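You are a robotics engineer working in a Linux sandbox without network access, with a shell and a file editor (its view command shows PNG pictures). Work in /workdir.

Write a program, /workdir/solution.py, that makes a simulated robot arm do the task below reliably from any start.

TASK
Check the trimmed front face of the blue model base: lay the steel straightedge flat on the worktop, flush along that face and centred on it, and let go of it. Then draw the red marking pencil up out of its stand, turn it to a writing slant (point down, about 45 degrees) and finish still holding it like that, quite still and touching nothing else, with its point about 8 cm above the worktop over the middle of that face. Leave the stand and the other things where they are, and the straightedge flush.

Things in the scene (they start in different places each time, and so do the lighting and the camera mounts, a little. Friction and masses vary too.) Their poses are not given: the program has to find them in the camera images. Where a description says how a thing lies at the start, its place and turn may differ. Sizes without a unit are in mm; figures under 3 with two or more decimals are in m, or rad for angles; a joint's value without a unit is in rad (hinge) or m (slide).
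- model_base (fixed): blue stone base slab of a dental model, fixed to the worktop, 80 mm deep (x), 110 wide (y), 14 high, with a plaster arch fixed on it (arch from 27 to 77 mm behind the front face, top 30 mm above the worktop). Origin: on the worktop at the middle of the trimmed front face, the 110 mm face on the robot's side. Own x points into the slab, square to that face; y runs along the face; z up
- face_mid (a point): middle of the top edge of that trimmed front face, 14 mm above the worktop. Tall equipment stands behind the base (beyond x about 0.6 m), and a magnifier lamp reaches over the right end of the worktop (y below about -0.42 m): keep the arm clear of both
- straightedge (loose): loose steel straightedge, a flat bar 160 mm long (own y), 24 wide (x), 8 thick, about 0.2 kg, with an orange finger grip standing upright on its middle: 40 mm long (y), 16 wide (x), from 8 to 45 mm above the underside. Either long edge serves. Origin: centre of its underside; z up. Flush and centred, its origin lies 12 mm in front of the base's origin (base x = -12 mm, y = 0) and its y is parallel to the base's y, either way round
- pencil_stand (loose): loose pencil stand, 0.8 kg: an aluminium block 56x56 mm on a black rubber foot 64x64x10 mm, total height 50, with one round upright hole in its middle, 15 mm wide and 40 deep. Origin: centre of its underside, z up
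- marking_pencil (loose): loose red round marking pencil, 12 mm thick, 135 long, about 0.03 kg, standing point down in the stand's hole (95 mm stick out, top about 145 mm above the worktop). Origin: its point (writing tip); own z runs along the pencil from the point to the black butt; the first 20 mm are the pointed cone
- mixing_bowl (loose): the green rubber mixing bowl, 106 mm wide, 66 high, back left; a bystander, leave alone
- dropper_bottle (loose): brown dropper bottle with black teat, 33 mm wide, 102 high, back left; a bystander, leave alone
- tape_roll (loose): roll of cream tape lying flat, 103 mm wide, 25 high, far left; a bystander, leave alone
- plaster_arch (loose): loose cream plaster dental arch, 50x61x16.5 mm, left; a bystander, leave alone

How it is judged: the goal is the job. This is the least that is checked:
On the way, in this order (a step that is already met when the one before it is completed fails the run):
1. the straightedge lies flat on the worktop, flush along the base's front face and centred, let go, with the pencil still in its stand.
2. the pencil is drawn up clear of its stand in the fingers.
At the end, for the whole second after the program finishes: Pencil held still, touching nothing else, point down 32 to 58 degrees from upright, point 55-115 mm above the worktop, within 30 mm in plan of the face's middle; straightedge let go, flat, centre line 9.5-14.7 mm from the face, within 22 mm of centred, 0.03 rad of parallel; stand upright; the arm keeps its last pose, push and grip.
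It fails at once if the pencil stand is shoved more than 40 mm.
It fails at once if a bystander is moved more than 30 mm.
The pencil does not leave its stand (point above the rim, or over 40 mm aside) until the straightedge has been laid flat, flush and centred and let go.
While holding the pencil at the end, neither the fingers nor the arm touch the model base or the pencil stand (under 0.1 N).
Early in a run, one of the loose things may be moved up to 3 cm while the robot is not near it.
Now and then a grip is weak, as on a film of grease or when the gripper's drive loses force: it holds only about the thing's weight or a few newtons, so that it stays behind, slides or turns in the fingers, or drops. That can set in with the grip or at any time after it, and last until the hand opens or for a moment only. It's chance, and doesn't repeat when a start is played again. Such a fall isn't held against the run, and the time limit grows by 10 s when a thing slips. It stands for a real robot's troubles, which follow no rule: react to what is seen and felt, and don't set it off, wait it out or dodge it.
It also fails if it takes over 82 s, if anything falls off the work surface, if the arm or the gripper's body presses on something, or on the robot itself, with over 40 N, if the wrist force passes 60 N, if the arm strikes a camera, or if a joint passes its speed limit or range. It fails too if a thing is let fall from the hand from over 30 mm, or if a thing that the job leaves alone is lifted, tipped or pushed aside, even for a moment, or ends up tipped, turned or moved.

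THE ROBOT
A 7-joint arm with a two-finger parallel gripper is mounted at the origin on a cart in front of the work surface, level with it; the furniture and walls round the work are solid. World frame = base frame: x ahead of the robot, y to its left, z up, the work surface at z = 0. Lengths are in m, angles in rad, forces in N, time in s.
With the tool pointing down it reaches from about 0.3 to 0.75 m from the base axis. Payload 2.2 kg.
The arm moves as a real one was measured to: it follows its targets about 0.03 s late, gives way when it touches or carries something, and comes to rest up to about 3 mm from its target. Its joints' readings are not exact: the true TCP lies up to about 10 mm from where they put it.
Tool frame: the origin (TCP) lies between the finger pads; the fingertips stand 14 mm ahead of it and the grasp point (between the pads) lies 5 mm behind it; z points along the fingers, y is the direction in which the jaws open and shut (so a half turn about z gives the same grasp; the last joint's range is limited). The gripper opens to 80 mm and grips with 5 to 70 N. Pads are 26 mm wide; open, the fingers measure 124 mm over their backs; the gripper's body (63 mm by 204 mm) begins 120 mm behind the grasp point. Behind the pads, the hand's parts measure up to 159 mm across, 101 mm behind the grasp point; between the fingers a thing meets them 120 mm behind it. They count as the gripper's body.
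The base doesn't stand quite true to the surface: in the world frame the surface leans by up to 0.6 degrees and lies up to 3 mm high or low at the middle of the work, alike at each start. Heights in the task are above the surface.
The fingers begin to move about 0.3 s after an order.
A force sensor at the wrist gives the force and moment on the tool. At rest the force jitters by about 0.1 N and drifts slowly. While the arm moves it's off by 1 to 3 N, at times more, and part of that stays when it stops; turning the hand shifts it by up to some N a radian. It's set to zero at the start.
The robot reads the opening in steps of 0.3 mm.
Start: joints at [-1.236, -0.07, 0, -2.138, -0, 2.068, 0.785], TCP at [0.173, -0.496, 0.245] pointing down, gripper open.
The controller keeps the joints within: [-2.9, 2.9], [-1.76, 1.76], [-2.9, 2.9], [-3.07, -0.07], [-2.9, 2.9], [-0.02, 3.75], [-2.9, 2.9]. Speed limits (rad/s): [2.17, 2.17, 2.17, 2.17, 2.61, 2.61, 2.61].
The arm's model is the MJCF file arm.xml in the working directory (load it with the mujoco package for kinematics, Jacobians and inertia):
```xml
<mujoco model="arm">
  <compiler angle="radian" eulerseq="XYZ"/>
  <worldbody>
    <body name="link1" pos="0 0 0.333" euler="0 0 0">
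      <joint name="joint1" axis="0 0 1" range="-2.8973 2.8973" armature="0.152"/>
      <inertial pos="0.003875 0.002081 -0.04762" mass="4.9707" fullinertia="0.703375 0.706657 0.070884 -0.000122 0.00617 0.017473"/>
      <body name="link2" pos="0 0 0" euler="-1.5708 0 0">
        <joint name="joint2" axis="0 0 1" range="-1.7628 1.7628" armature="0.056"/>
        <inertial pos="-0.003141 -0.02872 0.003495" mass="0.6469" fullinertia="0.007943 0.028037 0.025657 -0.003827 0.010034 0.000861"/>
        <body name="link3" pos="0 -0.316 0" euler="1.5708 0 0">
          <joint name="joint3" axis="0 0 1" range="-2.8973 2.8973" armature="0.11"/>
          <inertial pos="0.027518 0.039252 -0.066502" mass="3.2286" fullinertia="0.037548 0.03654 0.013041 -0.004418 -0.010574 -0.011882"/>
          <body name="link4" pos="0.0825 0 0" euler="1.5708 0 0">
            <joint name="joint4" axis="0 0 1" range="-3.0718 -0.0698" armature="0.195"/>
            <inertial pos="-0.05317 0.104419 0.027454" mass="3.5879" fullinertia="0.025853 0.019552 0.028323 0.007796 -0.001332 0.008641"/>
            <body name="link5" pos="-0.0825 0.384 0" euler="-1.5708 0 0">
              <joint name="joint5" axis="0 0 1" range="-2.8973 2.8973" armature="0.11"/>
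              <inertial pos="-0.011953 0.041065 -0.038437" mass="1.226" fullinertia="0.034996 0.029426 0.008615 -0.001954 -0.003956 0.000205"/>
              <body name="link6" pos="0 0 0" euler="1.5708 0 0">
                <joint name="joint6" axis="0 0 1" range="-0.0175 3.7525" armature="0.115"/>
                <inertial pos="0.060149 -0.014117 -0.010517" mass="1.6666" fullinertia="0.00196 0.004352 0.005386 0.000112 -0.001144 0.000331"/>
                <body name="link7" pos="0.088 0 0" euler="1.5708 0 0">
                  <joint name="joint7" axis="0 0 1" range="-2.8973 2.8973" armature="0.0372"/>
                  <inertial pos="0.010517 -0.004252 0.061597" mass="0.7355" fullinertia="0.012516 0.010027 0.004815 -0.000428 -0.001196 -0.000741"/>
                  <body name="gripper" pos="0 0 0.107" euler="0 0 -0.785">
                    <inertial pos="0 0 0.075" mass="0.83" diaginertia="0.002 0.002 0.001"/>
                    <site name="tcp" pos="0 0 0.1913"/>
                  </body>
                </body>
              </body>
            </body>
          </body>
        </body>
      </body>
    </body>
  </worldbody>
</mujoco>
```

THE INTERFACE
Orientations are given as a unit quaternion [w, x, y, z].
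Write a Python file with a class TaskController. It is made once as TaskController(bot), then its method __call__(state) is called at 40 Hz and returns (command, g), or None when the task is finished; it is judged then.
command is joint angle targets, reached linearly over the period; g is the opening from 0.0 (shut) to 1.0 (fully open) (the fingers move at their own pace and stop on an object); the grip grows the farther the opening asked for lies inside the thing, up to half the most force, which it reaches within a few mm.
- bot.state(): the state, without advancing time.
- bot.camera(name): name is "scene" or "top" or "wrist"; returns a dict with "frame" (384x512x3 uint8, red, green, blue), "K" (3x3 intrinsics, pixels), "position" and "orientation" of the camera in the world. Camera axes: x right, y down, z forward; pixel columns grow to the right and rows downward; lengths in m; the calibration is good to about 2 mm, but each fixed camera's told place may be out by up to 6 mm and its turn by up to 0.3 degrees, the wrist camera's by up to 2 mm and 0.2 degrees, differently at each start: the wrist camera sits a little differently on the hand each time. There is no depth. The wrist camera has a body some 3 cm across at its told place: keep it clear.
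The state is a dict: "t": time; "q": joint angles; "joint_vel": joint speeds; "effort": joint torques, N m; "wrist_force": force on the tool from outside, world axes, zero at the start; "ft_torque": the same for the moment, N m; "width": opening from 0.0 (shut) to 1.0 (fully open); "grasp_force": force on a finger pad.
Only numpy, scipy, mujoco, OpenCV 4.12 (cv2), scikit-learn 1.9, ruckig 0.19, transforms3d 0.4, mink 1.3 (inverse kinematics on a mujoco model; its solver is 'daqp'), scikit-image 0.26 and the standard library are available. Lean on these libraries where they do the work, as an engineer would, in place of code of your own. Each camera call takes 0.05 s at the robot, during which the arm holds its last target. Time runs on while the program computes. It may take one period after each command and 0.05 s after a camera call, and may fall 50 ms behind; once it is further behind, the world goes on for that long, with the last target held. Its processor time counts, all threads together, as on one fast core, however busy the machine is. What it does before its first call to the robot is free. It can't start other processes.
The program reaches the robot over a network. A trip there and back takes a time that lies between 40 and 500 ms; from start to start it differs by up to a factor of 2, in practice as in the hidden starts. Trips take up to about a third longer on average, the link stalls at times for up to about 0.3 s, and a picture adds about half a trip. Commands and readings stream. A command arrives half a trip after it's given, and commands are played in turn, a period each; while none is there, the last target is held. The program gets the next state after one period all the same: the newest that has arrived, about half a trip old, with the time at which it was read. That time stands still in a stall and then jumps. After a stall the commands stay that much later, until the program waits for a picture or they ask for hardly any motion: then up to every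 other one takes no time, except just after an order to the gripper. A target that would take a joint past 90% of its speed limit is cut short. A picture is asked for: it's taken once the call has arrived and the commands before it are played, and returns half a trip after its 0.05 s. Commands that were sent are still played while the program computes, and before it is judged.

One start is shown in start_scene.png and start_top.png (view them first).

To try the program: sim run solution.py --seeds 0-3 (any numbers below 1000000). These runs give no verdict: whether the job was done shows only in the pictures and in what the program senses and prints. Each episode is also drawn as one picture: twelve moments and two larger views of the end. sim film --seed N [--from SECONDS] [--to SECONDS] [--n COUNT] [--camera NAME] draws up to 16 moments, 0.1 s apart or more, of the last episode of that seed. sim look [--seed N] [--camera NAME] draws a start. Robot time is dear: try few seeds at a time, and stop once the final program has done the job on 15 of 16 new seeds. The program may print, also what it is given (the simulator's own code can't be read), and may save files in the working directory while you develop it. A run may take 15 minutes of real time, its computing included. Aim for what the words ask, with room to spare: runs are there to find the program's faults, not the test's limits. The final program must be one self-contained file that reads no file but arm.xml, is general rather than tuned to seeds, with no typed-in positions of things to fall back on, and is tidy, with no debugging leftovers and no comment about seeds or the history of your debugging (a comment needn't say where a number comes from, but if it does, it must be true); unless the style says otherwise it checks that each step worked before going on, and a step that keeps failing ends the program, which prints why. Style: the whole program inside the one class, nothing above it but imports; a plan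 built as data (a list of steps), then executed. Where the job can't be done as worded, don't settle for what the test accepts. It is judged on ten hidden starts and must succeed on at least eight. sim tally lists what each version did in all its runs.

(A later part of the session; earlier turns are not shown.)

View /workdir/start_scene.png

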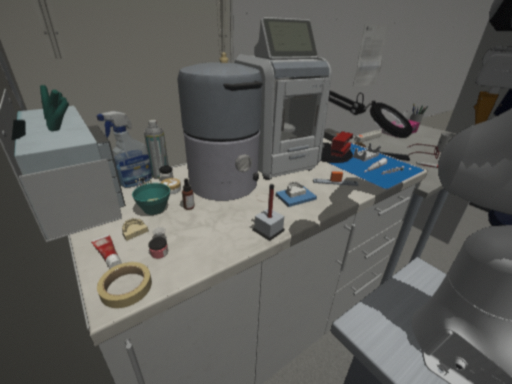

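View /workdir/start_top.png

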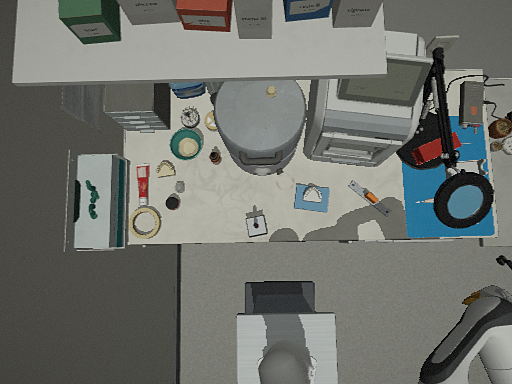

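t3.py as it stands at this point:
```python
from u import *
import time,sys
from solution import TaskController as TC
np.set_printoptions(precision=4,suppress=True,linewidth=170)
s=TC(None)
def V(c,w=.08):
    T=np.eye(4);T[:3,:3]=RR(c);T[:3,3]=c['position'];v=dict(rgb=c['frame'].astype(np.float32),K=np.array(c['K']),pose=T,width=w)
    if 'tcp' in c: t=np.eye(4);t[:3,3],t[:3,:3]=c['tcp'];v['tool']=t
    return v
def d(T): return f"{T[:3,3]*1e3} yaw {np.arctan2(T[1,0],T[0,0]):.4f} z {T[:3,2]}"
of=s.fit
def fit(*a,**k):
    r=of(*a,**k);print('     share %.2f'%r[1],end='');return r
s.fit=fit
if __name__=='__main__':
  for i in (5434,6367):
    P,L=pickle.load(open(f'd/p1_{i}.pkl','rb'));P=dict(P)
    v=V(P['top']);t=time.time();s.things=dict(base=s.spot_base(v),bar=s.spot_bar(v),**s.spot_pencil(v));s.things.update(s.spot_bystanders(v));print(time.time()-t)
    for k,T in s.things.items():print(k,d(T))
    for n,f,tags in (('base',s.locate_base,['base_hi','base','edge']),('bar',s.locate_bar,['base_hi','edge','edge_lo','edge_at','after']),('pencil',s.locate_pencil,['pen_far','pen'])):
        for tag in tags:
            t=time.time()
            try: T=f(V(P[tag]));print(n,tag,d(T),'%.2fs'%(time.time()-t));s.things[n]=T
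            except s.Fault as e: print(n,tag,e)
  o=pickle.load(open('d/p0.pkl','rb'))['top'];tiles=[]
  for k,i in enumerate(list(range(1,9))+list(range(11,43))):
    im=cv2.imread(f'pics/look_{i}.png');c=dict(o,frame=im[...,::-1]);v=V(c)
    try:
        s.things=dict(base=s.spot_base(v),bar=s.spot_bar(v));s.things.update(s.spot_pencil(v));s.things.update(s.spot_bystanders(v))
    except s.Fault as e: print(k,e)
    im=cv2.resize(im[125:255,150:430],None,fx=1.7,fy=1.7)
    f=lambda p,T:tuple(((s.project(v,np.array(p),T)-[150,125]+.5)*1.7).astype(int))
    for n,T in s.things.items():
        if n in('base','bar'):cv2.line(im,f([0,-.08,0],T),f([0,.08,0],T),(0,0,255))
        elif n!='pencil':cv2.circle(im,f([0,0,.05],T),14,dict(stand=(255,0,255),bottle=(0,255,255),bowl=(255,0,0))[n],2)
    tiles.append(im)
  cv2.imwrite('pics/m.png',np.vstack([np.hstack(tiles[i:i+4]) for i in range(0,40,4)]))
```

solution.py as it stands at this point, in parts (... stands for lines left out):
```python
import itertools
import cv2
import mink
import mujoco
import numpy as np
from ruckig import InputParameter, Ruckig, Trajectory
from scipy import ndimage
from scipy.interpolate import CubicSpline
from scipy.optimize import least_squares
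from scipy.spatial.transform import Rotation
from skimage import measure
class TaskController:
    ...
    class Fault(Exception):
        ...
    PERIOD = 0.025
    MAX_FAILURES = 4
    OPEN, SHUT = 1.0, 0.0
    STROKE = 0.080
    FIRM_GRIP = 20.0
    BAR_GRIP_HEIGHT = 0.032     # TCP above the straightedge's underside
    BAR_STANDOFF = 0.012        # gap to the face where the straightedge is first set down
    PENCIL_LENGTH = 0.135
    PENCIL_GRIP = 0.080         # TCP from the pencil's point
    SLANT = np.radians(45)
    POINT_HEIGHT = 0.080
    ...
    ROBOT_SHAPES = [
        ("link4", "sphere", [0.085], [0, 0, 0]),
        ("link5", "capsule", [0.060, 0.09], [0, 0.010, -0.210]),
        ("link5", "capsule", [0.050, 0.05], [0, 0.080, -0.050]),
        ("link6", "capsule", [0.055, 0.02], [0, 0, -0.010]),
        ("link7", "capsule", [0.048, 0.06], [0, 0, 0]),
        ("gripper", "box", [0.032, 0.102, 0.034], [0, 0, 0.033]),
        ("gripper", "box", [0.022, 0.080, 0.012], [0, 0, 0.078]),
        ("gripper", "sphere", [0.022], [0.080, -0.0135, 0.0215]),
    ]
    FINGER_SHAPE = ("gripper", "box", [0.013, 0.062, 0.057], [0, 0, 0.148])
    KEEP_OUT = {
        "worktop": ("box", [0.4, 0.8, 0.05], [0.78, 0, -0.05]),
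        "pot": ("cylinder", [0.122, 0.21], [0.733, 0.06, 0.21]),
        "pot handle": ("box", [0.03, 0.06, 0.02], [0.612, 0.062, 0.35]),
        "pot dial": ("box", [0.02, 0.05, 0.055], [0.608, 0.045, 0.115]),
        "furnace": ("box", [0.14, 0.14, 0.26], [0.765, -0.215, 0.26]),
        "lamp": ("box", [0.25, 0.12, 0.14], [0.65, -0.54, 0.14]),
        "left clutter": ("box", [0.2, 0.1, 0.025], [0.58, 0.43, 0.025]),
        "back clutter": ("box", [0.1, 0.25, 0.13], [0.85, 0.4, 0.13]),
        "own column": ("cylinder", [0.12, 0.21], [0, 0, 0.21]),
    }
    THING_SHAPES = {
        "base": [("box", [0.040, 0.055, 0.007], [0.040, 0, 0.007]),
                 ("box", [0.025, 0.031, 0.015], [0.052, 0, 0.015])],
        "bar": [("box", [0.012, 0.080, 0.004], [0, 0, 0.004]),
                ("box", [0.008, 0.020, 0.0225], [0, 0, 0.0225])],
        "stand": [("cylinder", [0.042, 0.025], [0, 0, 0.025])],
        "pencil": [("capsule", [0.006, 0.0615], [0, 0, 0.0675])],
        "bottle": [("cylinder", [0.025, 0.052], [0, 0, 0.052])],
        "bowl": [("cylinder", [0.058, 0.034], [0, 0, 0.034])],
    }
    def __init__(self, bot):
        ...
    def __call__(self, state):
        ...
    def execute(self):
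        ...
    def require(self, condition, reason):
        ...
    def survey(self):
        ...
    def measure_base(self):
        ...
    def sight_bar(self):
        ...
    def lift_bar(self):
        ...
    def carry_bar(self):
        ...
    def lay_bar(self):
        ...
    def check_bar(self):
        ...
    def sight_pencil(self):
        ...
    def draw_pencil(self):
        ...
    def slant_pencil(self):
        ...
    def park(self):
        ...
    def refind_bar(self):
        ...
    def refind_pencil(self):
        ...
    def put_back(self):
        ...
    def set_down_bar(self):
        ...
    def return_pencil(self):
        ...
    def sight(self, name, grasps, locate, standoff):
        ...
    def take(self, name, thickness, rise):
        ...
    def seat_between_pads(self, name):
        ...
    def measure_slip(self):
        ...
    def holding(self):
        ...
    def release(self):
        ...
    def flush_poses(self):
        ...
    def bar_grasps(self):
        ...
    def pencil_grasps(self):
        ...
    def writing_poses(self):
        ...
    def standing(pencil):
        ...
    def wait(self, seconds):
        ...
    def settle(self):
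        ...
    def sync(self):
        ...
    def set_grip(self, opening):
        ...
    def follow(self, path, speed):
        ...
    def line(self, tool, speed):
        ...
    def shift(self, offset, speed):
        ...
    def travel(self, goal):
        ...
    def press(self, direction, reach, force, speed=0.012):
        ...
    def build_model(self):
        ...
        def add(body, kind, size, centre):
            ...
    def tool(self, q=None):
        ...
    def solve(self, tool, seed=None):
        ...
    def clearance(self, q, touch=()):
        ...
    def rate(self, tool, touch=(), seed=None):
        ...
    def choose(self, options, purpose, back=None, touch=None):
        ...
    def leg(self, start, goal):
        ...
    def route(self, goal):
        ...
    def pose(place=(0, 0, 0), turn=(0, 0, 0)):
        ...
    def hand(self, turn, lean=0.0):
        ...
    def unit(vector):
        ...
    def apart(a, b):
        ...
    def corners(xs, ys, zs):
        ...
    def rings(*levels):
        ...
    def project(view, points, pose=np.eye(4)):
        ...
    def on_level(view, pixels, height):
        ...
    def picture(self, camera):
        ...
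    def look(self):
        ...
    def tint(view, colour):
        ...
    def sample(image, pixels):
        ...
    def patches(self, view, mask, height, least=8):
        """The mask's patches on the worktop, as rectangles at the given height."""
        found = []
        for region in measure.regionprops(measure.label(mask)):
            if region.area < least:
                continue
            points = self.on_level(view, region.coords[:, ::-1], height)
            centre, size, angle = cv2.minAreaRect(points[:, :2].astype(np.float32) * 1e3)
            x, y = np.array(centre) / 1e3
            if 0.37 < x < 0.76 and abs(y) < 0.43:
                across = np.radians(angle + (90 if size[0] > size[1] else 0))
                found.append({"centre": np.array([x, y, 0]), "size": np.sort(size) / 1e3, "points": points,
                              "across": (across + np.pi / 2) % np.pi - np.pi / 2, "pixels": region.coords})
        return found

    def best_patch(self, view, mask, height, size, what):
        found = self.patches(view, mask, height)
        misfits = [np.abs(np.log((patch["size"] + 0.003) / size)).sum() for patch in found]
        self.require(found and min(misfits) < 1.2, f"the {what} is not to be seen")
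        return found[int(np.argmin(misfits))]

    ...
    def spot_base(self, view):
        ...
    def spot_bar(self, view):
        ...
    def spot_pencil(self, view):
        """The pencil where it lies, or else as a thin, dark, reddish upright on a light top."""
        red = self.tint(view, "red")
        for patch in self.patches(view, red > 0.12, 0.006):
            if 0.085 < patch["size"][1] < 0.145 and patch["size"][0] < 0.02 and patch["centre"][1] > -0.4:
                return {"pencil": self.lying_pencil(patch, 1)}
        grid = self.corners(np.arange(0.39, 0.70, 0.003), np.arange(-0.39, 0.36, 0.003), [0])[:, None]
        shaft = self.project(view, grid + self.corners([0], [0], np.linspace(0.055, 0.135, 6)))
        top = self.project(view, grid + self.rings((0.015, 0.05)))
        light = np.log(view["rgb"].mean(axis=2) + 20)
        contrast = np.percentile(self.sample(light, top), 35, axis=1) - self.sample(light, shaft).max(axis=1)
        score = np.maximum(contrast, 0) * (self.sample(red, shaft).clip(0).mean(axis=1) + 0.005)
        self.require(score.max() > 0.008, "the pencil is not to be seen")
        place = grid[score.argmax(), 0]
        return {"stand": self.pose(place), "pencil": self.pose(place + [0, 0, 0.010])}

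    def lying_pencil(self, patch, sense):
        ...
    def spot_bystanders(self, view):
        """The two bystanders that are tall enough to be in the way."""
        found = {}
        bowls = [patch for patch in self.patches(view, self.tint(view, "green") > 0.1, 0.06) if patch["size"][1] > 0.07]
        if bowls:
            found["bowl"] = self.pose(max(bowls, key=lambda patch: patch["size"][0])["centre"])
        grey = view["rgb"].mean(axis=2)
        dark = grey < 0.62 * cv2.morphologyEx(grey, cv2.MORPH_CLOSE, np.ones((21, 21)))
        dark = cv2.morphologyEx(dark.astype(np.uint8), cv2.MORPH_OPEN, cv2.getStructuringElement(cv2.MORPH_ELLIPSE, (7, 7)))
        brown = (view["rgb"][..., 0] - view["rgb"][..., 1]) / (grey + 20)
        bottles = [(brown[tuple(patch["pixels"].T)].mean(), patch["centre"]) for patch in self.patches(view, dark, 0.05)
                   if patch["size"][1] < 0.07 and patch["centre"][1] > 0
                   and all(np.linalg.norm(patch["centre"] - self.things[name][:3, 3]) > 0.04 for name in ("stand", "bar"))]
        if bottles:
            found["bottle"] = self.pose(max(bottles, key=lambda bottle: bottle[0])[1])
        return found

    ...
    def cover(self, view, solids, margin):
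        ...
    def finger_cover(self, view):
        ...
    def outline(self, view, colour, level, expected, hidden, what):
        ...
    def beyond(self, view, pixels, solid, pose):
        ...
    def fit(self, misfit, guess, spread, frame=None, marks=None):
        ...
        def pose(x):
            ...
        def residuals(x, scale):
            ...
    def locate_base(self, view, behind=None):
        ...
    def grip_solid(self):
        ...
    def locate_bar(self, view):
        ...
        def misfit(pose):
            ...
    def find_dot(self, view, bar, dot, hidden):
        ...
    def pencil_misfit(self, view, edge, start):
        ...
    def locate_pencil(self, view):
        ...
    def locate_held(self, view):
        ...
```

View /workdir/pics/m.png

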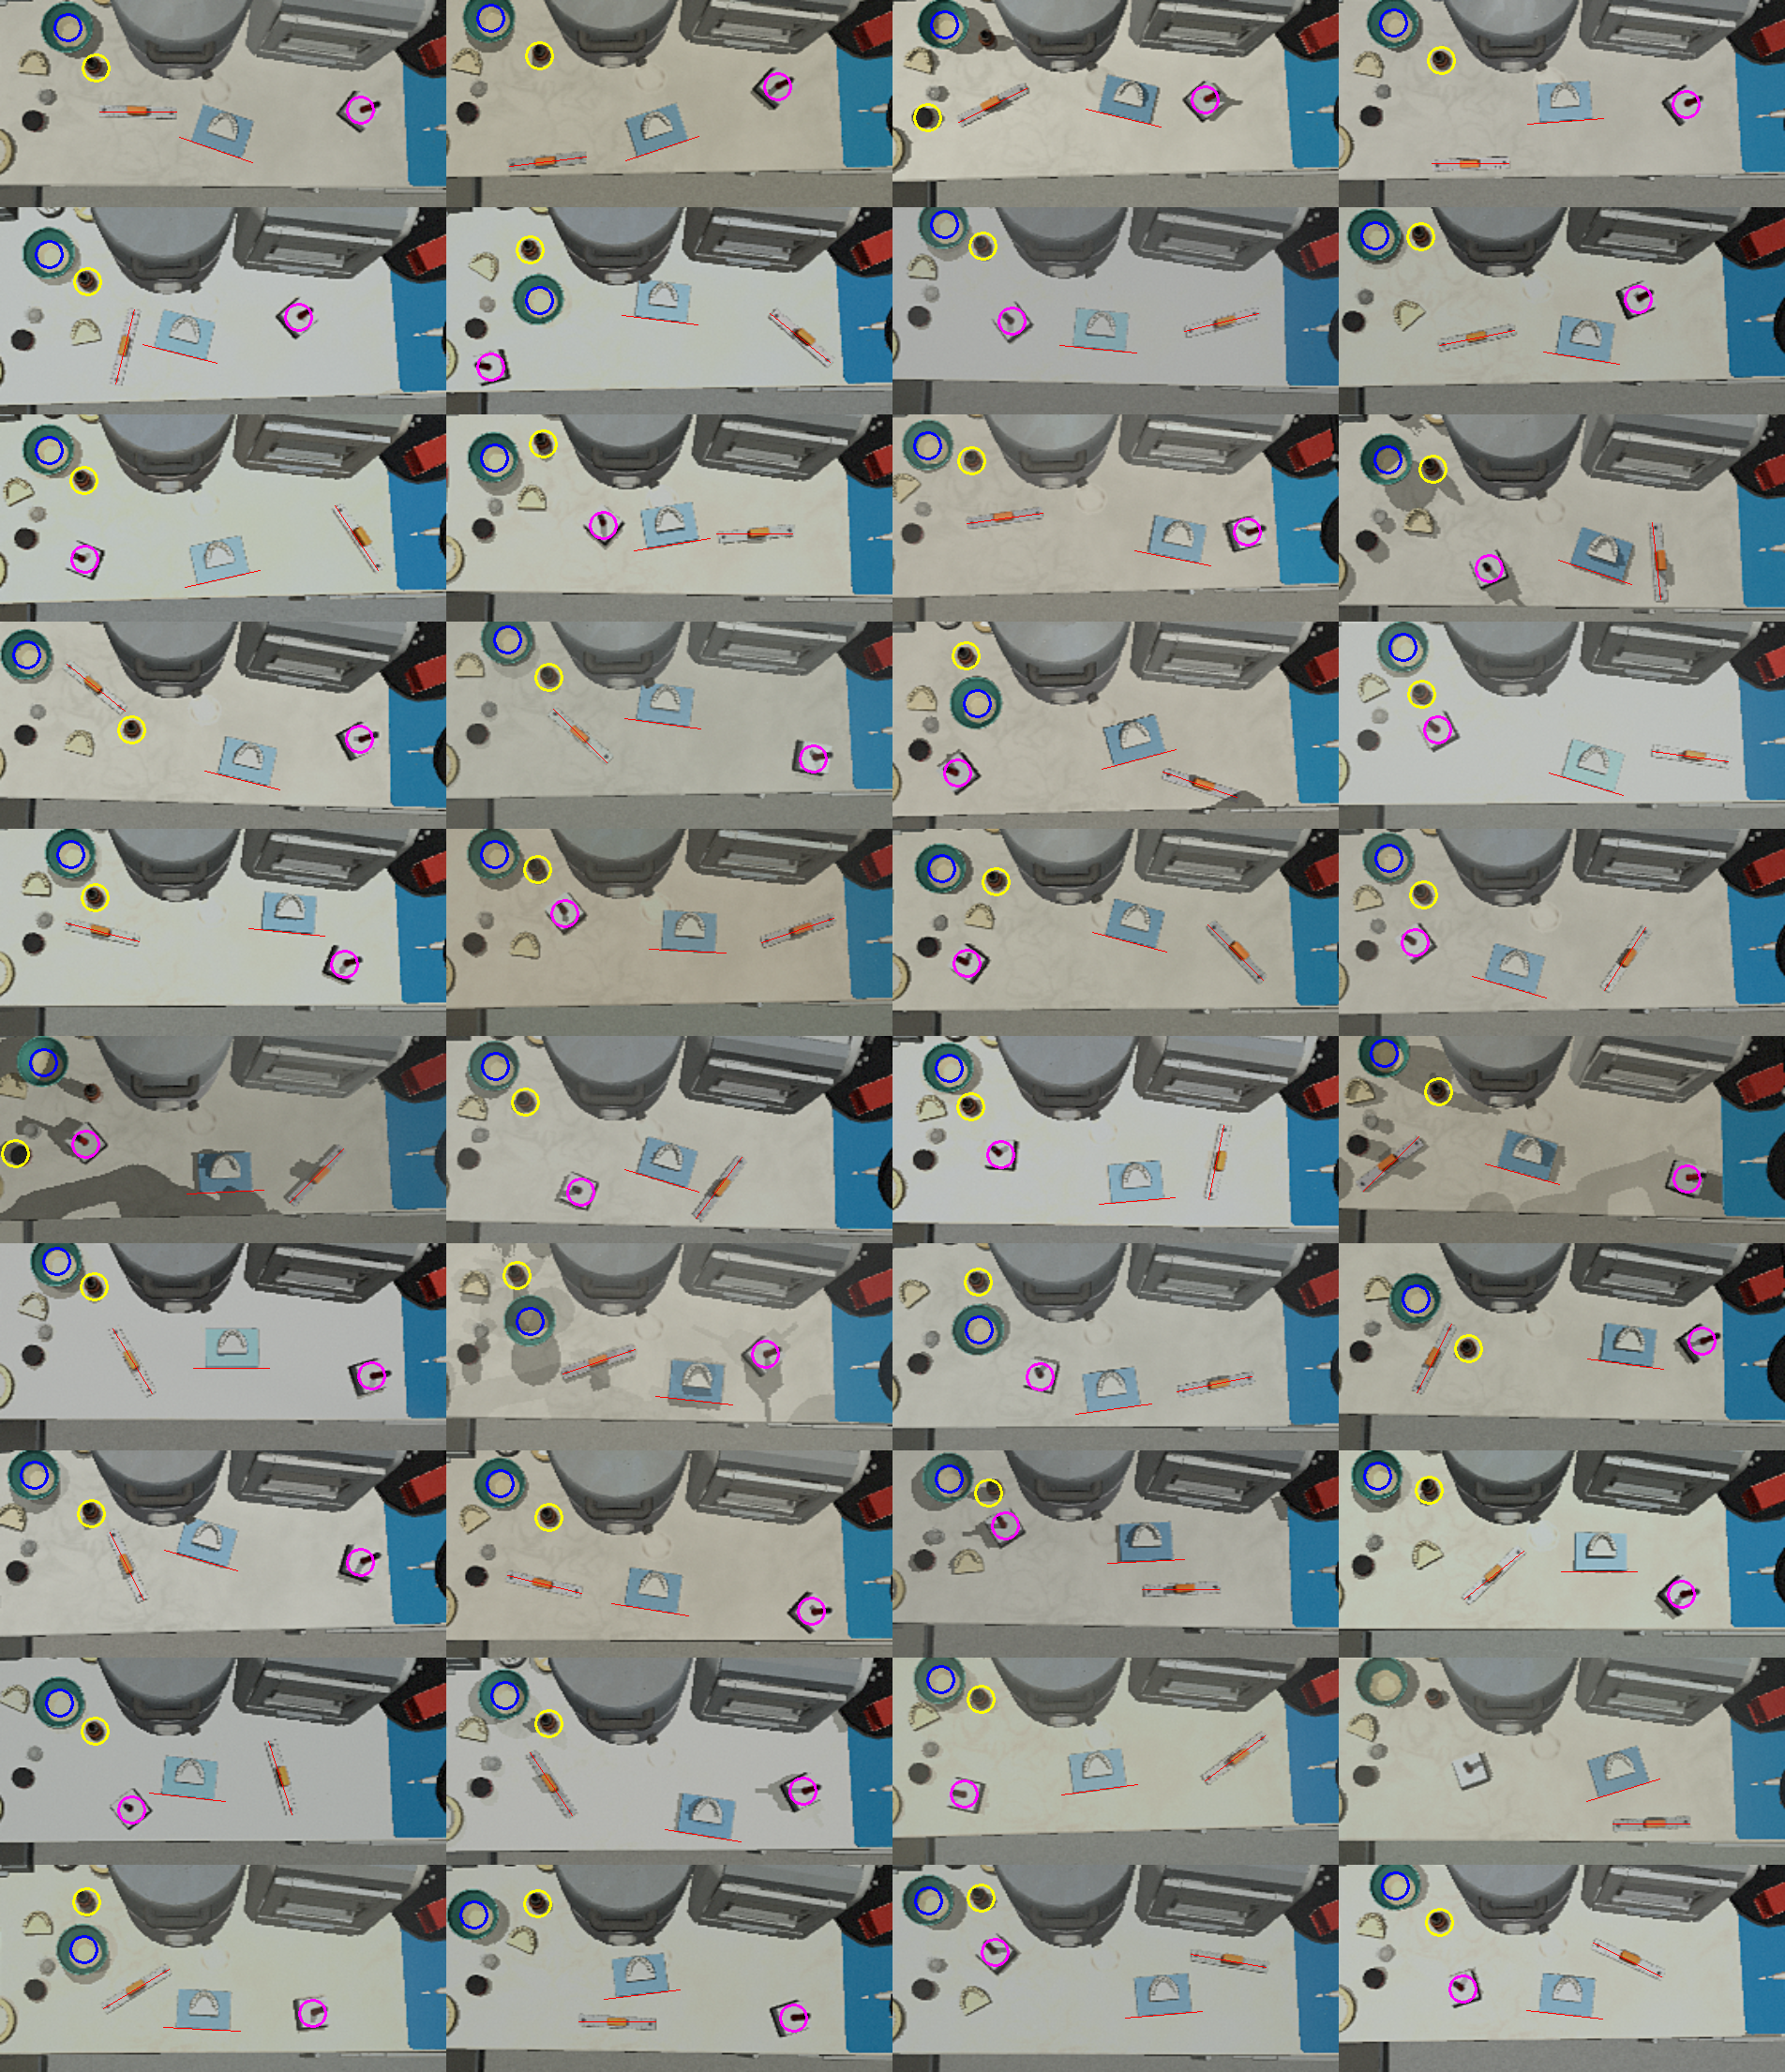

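```bash
cd /workdir; python - <<'E'
s=open('solution.py').read()
a=s.index('        grey = view["rgb"].mean(axis=2)\n        dark');b=s.index('        return found\n',a)
s=s[:a]+'''        r, g, b = cv2.split(view["rgb"])
        brown = np.minimum(r - g, 3 * (g - b)) / (r + g + 20) * (r < 125)
        grid = self.corners(np.arange(0.39, 0.76, 0.003), np.arange(0, 0.42, 0.003), [0])
        for name in ("stand", "bar"):
            grid = grid[np.linalg.norm(grid - self.things[name][:3, 3], axis=1) > 0.045]
        shoulder = self.sample(brown, self.project(view, grid[:, None] + self.rings((0.013, 0.055)))).mean(axis=1)
        teat = self.sample(r, self.project(view, grid[:, None] + self.rings((0.003, 0.095)))).mean(axis=1)
        score = shoulder * (teat < 100)
        if score.max() > 0.02:
            found["bottle"] = self.pose(grid[score.argmax()])
'''+s[b:]
s=s.replace('score.max() > 0.008','score.max() > 0.004')
open('solution.py','w').write(s)
E
cat > t4.py <<'E'
from t3 import *
# offline dry run of the planner on the 40 start pictures
o=pickle.load(open('d/p0.pkl','rb'))['top'];tiles=[]
q0=np.array([-1.236,-.07,0,-2.138,0,2.068,.785])
def run(g):
    n=0;mx=0;p=s.q
    for q,_ in g: n+=1;mx=max(mx,np.abs((q-p)/.025/[2.17,2.17,2.17,2.17,2.61,2.61,2.61]).max());p=q
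    return n*.025,mx
def go(q,tag):
    t=time.time();legs=s.route(q);t=time.time()-t;gap=min([s.clearance(x) for l in legs for x in l]+[1]);T,mx=run(s.travel(q))
    return f'{tag}[{len(legs)} {T:.1f}s v{mx:.2f} c{gap*1e3:.0f} cpu{t:.2f}]'
for k,i in enumerate(list(range(1,9))+list(range(11,43))):
    im=cv2.imread(f'pics/look_{i}.png');v=V(dict(o,frame=im[...,::-1]));s.q=q0.copy();s.held=None
    # register to the calibrated picture
    g=lambda x:cv2.cvtColor(x,cv2.COLOR_BGR2GRAY);ref=cv2.imread('pics/look_1.png');f=cv2.SIFT_create()
    k1,d1=f.detectAndCompute(g(im),None);k2,d2=f.detectAndCompute(g(ref),None);m=cv2.BFMatcher(crossCheck=True).match(d1,d2)
    m=[x for x in m if 110<k2[x.trainIdx].pt[1]<250]
    A,_=cv2.estimateAffinePartial2D(np.float32([k1[x.queryIdx].pt for x in m]),np.float32([k2[x.trainIdx].pt for x in m]))
    v['K']=np.linalg.inv(np.vstack([A,[0,0,1]]))@v['K']
    s.things=dict(base=s.spot_base(v),bar=s.spot_bar(v));s.things.update(s.spot_pencil(v));s.things.update(s.spot_bystanders(v))
    out=' '.join(f"{n[:3]}{(T[:2,3]*100).round().astype(int)}" for n,T in s.things.items() if n not in('pencil','bowl'))+' '
    try:
        above=s.things['base']@s.pose([0,0,.16])
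        out+=go(s.choose([(above@s.hand(t,l),0) for t in(0,np.pi) for l in(0,.25,-.25)],'b')[1],'B')
        t=time.time();G,q=s.choose(s.bar_grasps(),'g',s.pose([0,0,-.09]),touch='bar');t=time.time()-t
        out+=go(q,'S');run(s.line(G,.1));out+=f' lean{np.arccos(min(1,-G[2,2])):.1f} c{s.clearance(s.q,("bar","base"))*1e3:.0f} cpu{t:.2f} '
        s.held=('bar',np.linalg.inv(G)@s.things['bar']);run(s.shift([0,0,.02],.1));s.state=dict(width=.5)
        tools=[s.things['base']@s.pose([-.012,0,.035])@x@np.linalg.inv(s.held[1]) for x in s.flush_poses()]
        out+=go(s.choose([(t,0) for t in tools],'lay')[1],'C')+f'q7={s.q[6]:.1f} '
        run(s.shift([0,0,-.035],.1));s.things['bar']=s.tool()@s.held[1];s.held=None;run(s.line(s.tool()@s.pose([0,0,-.11]),.2));out+=f'c{s.clearance(s.q)*1e3:.0f} '
        G,q=s.choose(s.pencil_grasps(),'p',s.pose([0,0,-.11]),touch='pencil');out+=go(q,'P');run(s.line(G,.1));out+=f' lean{np.arccos(min(1,-G[2,2])):.1f} '
        s.held=('pencil',np.linalg.inv(G)@s.things['pencil']);run(s.shift([0,0,.065],.1))
        T,q=s.choose(s.writing_poses(),'w');out+=go(q,'W')+f' y{T[2,1]:.1f}'
    except s.Fault as e: out+=' FAULT '+str(e)
    print(k,out)
E
OMP_NUM_THREADS=1 python t4.py;OMP_NUM_THREADS=1 python t3.py >/dev/null
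```

View /workdir/pics/m.png

```text
0 bas[46 -1] bar[54 15] sta[ 54 -30] bot[63 24] B[1 1.8s v0.49 c50 cpu0.01]S[1 0.9s v0.38 c33 cpu0.00] lean0.3 c42 cpu0.02 C[3 2.4s v0.47 c24 cpu0.01]q7=1.6 c40 P[1 1.2s v0.41 c40 cpu0.00] lean0.4 W[4 3.8s v0.61 c25 cpu0.02] y0.7
1 bas[44 -4] bar[42 20] sta[ 56 -27] bot[64 21] B[1 1.7s v0.50 c50 cpu0.01]S[1 1.1s v0.69 c50 cpu0.00] lean0.0 c50 cpu0.01 C[3 3.0s v0.30 c24 cpu0.02]q7=0.4 c50 P[1 1.1s v0.39 c44 cpu0.00] lean0.4 W[2 1.8s v0.41 c25 cpu0.00] y-0.7
2 bas[50 -6] bar[54 22] sta[ 53 -22] bot[68 23] B[1 1.8s v0.45 c46 cpu0.01]S[5 3.8s v0.41 c27 cpu0.03] lean0.3 c33 cpu0.02 C[2 2.1s v0.24 c0 cpu0.01]q7=1.2 c50 P[1 0.9s v0.29 c44 cpu0.00] lean0.4 W[4 3.7s v0.57 c25 cpu0.01] y0.7
3 bas[50 -4] bar[42 16] sta[ 53 -28] bot[63 22] B[1 1.8s v0.44 c30 cpu0.01]S[1 1.0s v0.47 c26 cpu0.00] lean0.0 c50 cpu0.02 C[2 1.8s v0.25 c24 cpu0.01]q7=0.6 c18 P[1 1.0s v0.35 c18 cpu0.00] lean0.4 W[4 3.8s v0.54 c25 cpu0.02] y0.7
4 bas[48  4] bar[50 16] sta[ 55 -20] bot[64 23] B[1 1.9s v0.50 c40 cpu0.01]S[5 3.8s v0.69 c27 cpu0.02] lean0.3 c30 cpu0.02 C[3 3.0s v0.69 c24 cpu0.02]q7=-1.4 c50 P[1 1.1s v0.31 c44 cpu0.00] lean0.4 W[2 2.2s v0.48 c25 cpu0.01] y-0.7
5 bas[53 -2] bar[ 48 -32] sta[44 33] bot[68 25] B[1 2.1s v0.69 c34 cpu0.01]S[1 1.2s v0.37 c34 cpu0.00] lean0.3 c25 cpu0.01 C[3 3.2s v0.21 c24 cpu0.02]q7=-2.1 c50 P[1 1.3s v0.47 c29 cpu0.01] lean0.0 W[2 2.2s v0.35 c25 cpu0.01] y-0.7
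6 bas[46 -1] bar[ 52 -27] sta[51 17] bot[67 23] B[1 1.8s v0.48 c50 cpu0.01]S[1 1.2s v0.69 c19 cpu0.00] lean0.3 c25 cpu0.02 C[5 5.2s v0.50 c24 cpu0.05]q7=1.0 c27 P[4 2.7s v0.49 c27 cpu0.02] lean0.0 W[2 1.6s v0.52 c0 cpu0.00] y0.7
7 bas[ 44 -10] bar[48 11] sta[ 55 -22] bot[69 22] B[1 1.6s v0.47 c50 cpu0.01]S[1 1.0s v0.44 c23 cpu0.03] lean0.0 c40 cpu0.02 C[3 2.9s v0.25 c24 cpu0.02]q7=0.7 c50 P[1 0.9s v0.34 c44 cpu0.00] lean0.4 W[2 1.9s v0.54 c25 cpu0.01] y0.7
8 bas[42 -5] bar[ 50 -33] sta[47 24] bot[63 24] B[1 1.7s v0.50 c50 cpu0.01]S[1 1.2s v0.69 c50 cpu0.01] lean0.3 c0 cpu0.02 C[2 3.3s v0.69 c0 cpu0.01]q7=-2.6 c36 P[1 1.2s v0.38 c33 cpu0.00] lean0.0 W[2 2.0s v0.42 c25 cpu0.01] y-0.7
9 bas[49 -3] bar[ 51 -21] sta[53 11] bot[70 24] B[1 1.8s v0.44 c41 cpu0.01]S[1 0.9s v0.41 c41 cpu0.00] lean0.3 c50 cpu0.02  FAULT there is no room to lay
10 bas[ 45 -19] bar[55 17] sta[ 50 -33] bot[67 23] B[1 1.5s v0.42 c50 cpu0.01]S[5 4.2s v0.69 c37 cpu0.04] lean0.3 c31 cpu0.02 C[3 3.4s v0.69 c5 cpu0.06]q7=0.7 c14 P[1 1.1s v0.70 c14 cpu0.00] lean0.4 W[2 1.8s v0.43 c25 cpu0.00] y0.7
11 bas[ 46 -11] bar[ 48 -23] sta[46 11] bot[67 23] B[1 1.6s v0.44 c29 cpu0.01]S[1 1.0s v0.69 c29 cpu0.00] lean0.0 c41 cpu0.01 C[3 2.6s v0.63 c24 cpu0.01]q7=0.9 c50 P[1 1.0s v0.44 c26 cpu0.00] lean0.0 W[3 2.5s v0.41 c13 cpu0.06] y-0.7
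12 bas[ 44 -10] bar[63 22] sta[ 53 -33] bot[53 14] B[1 1.6s v0.46 c47 cpu0.01]S[4 3.6s v0.69 c33 cpu0.04] lean0.3 c28 cpu0.02 C[4 4.8s v0.57 c14 cpu0.05]q7=0.8  FAULT a straight move leaves the arm's reach
13 bas[53 -2] bar[51 16] sta[ 45 -31] bot[63 22]  FAULT there is no room to b
14 bas[49 -9] bar[ 43 -21] sta[47 29] bot[71 26] B[1 1.7s v0.42 c50 cpu0.01]S[1 0.9s v0.52 c50 cpu0.00] lean0.0 c50 cpu0.01 C[2 1.5s v0.25 c24 cpu0.00]q7=0.4 c50 P[5 3.3s v0.44 c41 cpu0.03] lean0.0 W[2 2.2s v0.32 c25 cpu0.01] y0.7
15 bas[42 -8] bar[ 48 -30] sta[53 22] bot[61 25] B[1 1.6s v0.46 c50 cpu0.01]S[1 3.4s v0.73 c27 cpu0.01] lean0.3 c23 cpu0.02 C[2 3.0s v0.69 c0 cpu0.01]q7=0.9 c45 P[4 2.9s v0.51 c29 cpu0.03] lean0.4 W[2 2.1s v0.33 c25 cpu0.01] y0.7
16 bas[ 54 -17] bar[54 22] sta[ 47 -28] bot[61 24] B[2 2.2s v0.40 c28 cpu0.02]S[5 4.2s v0.56 c27 cpu0.03] lean0.0 c27 cpu0.01  FAULT there is no room to lay
17 bas[49 -7] bar[ 53 -30] sta[57 18] bot[67 23] B[1 1.7s v0.44 c50 cpu0.01] FAULT there is no room to g
18 bas[52 -6] bar[ 50 -29] sta[48 28] bot[65 22] B[2 2.8s v0.69 c29 cpu0.02]S[1 1.0s v0.32 c34 cpu0.00] lean0.3 c50 cpu0.01 C[3 2.9s v0.19 c24 cpu0.02]q7=-1.9 c50 P[1 1.3s v0.69 c37 cpu0.01] lean0.0 W[2 2.1s v0.47 c25 cpu0.01] y-0.7
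19 bas[43  7] bar[ 49 -18] sta[53 26] bot[63 25] B[1 1.9s v0.51 c45 cpu0.01]S[1 1.3s v0.69 c26 cpu0.00] lean0.0 c34 cpu0.01 C[4 4.7s v0.50 c24 cpu0.05]q7=1.3 c50 P[4 2.7s v0.49 c41 cpu0.02] lean0.0 W[2 1.6s v0.41 c25 cpu0.00] y0.7
20 bas[44 -6] bar[ 47 -25] sta[54 23] bot[65 21] B[1 1.7s v0.49 c50 cpu0.01]S[1 1.1s v0.69 c50 cpu0.00] lean0.0 c50 cpu0.02 C[3 2.8s v0.53 c24 cpu0.02]q7=0.6 c50 P[4 3.0s v0.69 c34 cpu0.03] lean0.0 W[2 2.0s v0.34 c25 cpu0.01] y0.7
21 bas[48 -4] bar[ 47 -16] sta[45 13] bot[64 25] B[1 1.7s v0.46 c35 cpu0.01]S[1 1.3s v0.69 c35 cpu0.00] lean0.0 c50 cpu0.02 C[3 2.8s v0.69 c24 cpu0.01]q7=1.0 c44 P[5 2.7s v0.38 c30 cpu0.02] lean0.0 W[2 1.7s v0.54 c25 cpu0.00] y0.7
22 bas[44 -8] bar[ 52 -25] sta[53 20] bot[63 27] B[1 1.6s v0.48 c50 cpu0.01] FAULT there is no clear path
23 bas[47  2] bar[63 20] sta[ 47 -32] bot[47 29] B[1 1.9s v0.50 c50 cpu0.01] FAULT there is no room to g
24 bas[49 -5] bar[51 16] sta[ 47 -32] bot[66 24] B[1 1.8s v0.45 c41 cpu0.01]S[5 4.0s v0.69 c35 cpu0.02] lean0.0 c35 cpu0.01 C[4 2.9s v0.68 c24 cpu0.01]q7=-2.4 c50 P[1 1.1s v0.66 c38 cpu0.00] lean0.0 W[5 5.7s v0.43 c25 cpu0.06] y-0.7
25 bas[ 43 -11] bar[51  9] sta[ 53 -25] bot[68 27] B[1 1.6s v0.48 c50 cpu0.01]S[1 1.0s v0.33 c50 cpu0.00] lean0.3 c50 cpu0.02 C[3 2.9s v0.25 c24 cpu0.02]q7=0.3 c46 P[1 1.0s v0.49 c44 cpu0.00] lean0.4 W[2 1.6s v0.54 c25 cpu0.00] y-0.7
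26 bas[42 -4] bar[ 47 -26] sta[49 11] bot[69 24] B[1 1.7s v0.50 c50 cpu0.01]S[1 1.1s v0.51 c50 cpu0.00] lean0.0 c50 cpu0.02 C[3 2.9s v0.27 c24 cpu0.02]q7=0.5 c50 P[5 4.5s v0.69 c41 cpu0.04] lean0.0 W[2 1.5s v0.52 c25 cpu0.00] y-0.7
27 bas[ 50 -20] bar[51 21] sta[ 55 -34] bot[53 14] B[1 1.5s v0.39 c50 cpu0.01]S[5 4.0s v0.45 c17 cpu0.05] lean0.0 c19 cpu0.02 C[5 5.4s v0.25 c15 cpu0.05]q7=0.5 c44  FAULT there is no room to p
28 bas[53 -2] bar[52 14] sta[ 52 -34] bot[63 21]  FAULT there is no room to b
29 bas[45  0] bar[50 23] sta[ 44 -32] bot[64 21] B[1 1.8s v0.48 c29 cpu0.01]S[5 3.3s v0.43 c29 cpu0.02] lean0.0 c41 cpu0.02 C[3 2.9s v0.25 c24 cpu0.02]q7=1.0 c50 P[1 1.8s v0.69 c38 cpu0.01] lean0.0 W[5 5.6s v0.39 c25 cpu0.06] y-0.7
30 bas[ 52 -10] bar[ 46 -17] sta[59 20] bot[67 22] B[1 1.7s v0.41 c48 cpu0.01]S[1 0.7s v0.25 c48 cpu0.00] lean0.0 c50 cpu0.01 C[2 1.3s v0.18 c24 cpu0.00]q7=0.5 c28 P[5 3.7s v0.65 c28 cpu0.04] lean0.4 W[4 3.7s v0.36 c25 cpu0.01] y0.7
31 bas[ 50 -13] bar[50  9] sta[ 46 -29] bot[68 23] B[1 1.6s v0.41 c34 cpu0.01]S[1 1.0s v0.44 c46 cpu0.00] lean0.3 c32 cpu0.02 C[4 3.0s v0.25 c22 cpu0.01]q7=0.1 c50 P[1 1.1s v0.68 c28 cpu0.00] lean0.0 W[2 1.7s v0.69 c25 cpu0.00] y-0.7
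32 bas[48  2] bar[ 52 -18] sta[45 14] bot[61 21] B[1 1.9s v0.48 c46 cpu0.01]S[2 2.1s v0.69 c12 cpu0.04] lean0.3 c12 cpu0.02  FAULT there is no room to lay
33 bas[ 41 -10] bar[53 22] sta[ 50 -30] bot[65 22] B[1 1.6s v0.50 c50 cpu0.01]S[4 3.4s v0.69 c18 cpu0.04] lean0.0 c38 cpu0.02 C[3 3.0s v0.48 c23 cpu0.01]q7=0.7 c50 P[1 1.0s v0.29 c44 cpu0.01] lean0.4 W[2 2.0s v0.61 c25 cpu0.01] y-0.7
34 bas[47 -1] bar[ 53 -29] sta[47 27] bot[67 23] B[1 1.8s v0.47 c50 cpu0.01] FAULT there is no clear path
35 bas[ 49 -18] bar[ 42 -23] sta[53 14] bot[68 22] B[1 1.5s v0.42 c39 cpu0.01]S[1 0.7s v0.23 c39 cpu0.00] lean0.0 c50 cpu0.02 C[2 1.3s v0.16 c24 cpu0.00]q7=0.1 c50 P[5 4.5s v0.51 c44 cpu0.04] lean0.4 W[4 3.5s v0.44 c25 cpu0.01] y-0.7
36 bas[43  2] bar[52 16] sta[ 46 -20] bot[70 26] B[1 1.8s v0.50 c48 cpu0.01]S[1 0.9s v0.60 c47 cpu0.00] lean0.3 c24 cpu0.02 C[4 4.7s v0.69 c19 cpu0.07]q7=-2.3 c19 P[5 3.9s v0.45 c19 cpu0.04] lean0.0  FAULT there is no clear path
37 bas[51  2] bar[45  7] sta[ 46 -28] bot[69 24] B[1 2.3s v0.69 c33 cpu0.01]S[1 0.7s v0.29 c33 cpu0.00] lean0.0 c50 cpu0.01 C[2 1.2s v0.24 c24 cpu0.00]q7=-2.5 c50 P[1 1.2s v0.41 c37 cpu0.01] lean0.0 W[2 2.4s v0.38 c25 cpu0.01] y-0.7
38 bas[ 47 -13] bar[ 58 -27] sta[59 21] bot[71 25] B[1 1.6s v0.42 c50 cpu0.01]S[1 2.1s v0.67 c50 cpu0.00] lean0.6 c20 cpu0.02  FAULT there is no clear path
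39 bas[44 -3] bar[ 55 -17] sta[49 18] bot[63 22] B[1 1.7s v0.48 c49 cpu0.01]S[1 0.9s v0.45 c47 cpu0.00] lean0.3 c24 cpu0.02  FAULT there is no clear path
```

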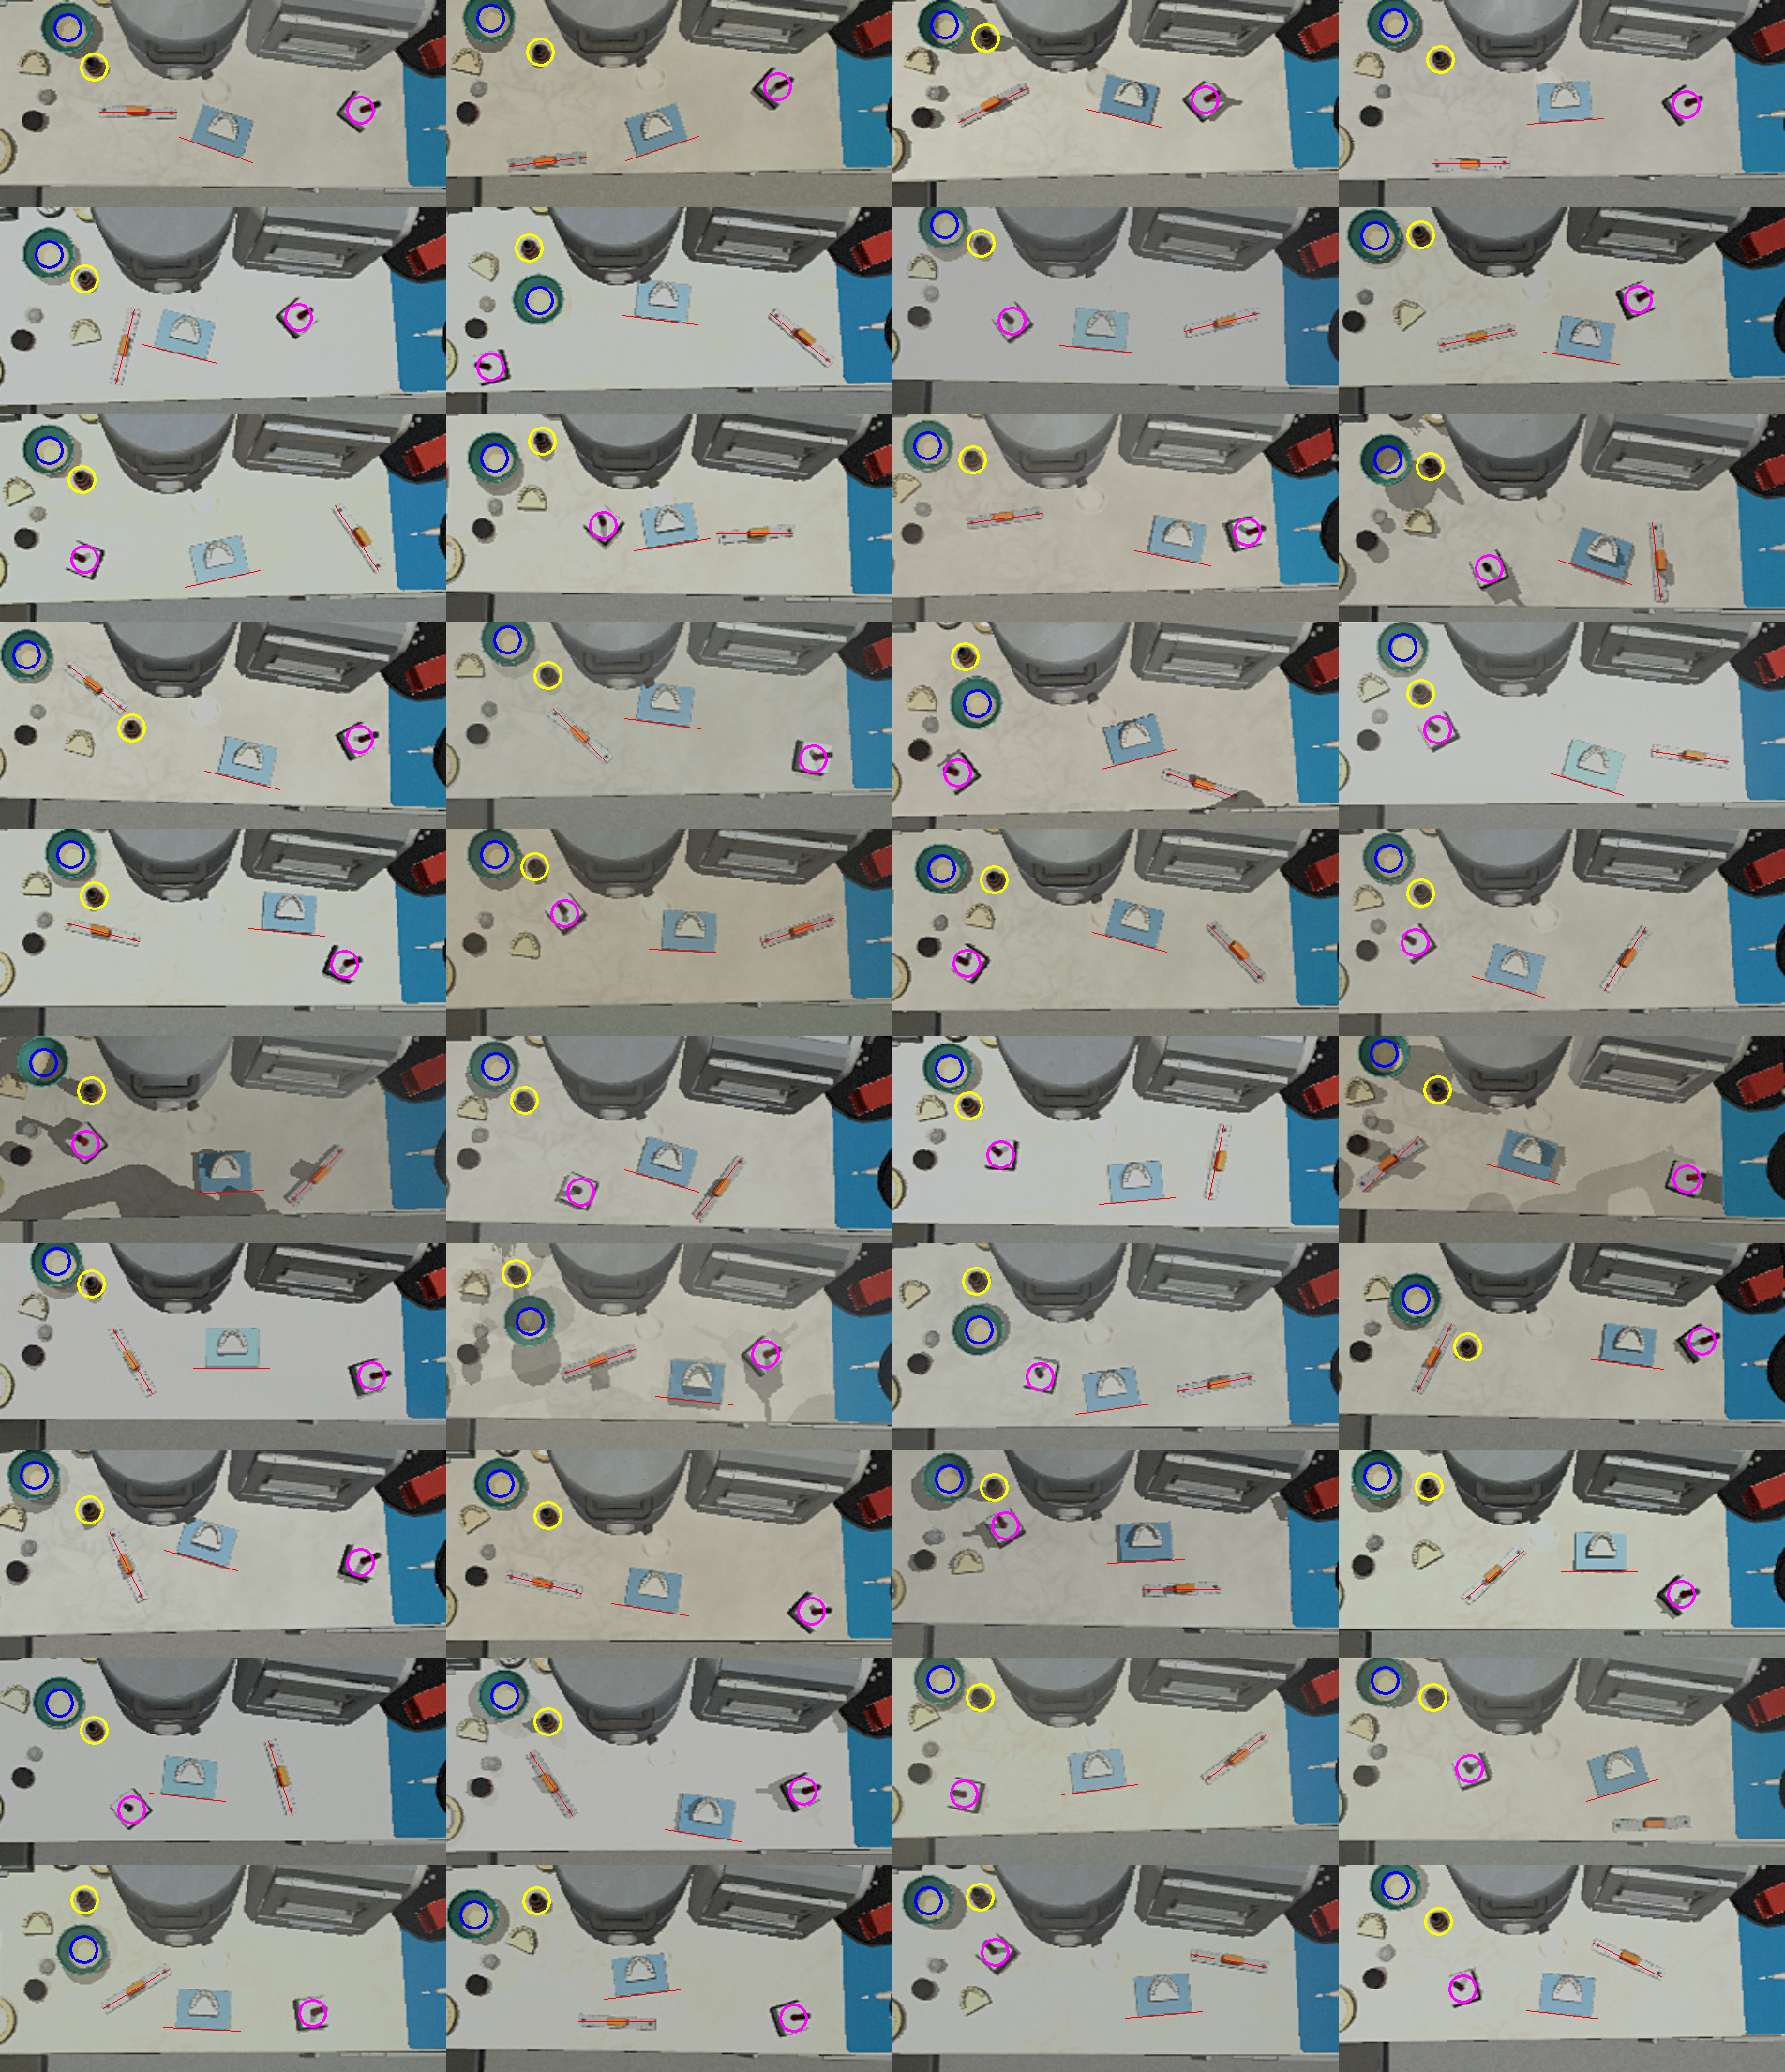

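```bash
cd /workdir; cat > t5.py <<'E'
import mujoco,collections
og=mujoco.mj_geomDistance;C=collections.Counter()
def gd(m,d,a,b,mx,ft):
    r=og(m,d,a,b,mx,ft)
    if r==0: C[(int(m.geom_type[a]),int(m.geom_type[b]))]+=1
    return r
mujoco.mj_geomDistance=gd
import io,contextlib
with contextlib.redirect_stdout(io.StringIO()): import t4
print(C)
E
python t5.py
```

```text
Counter({(6, 6): 566})
```

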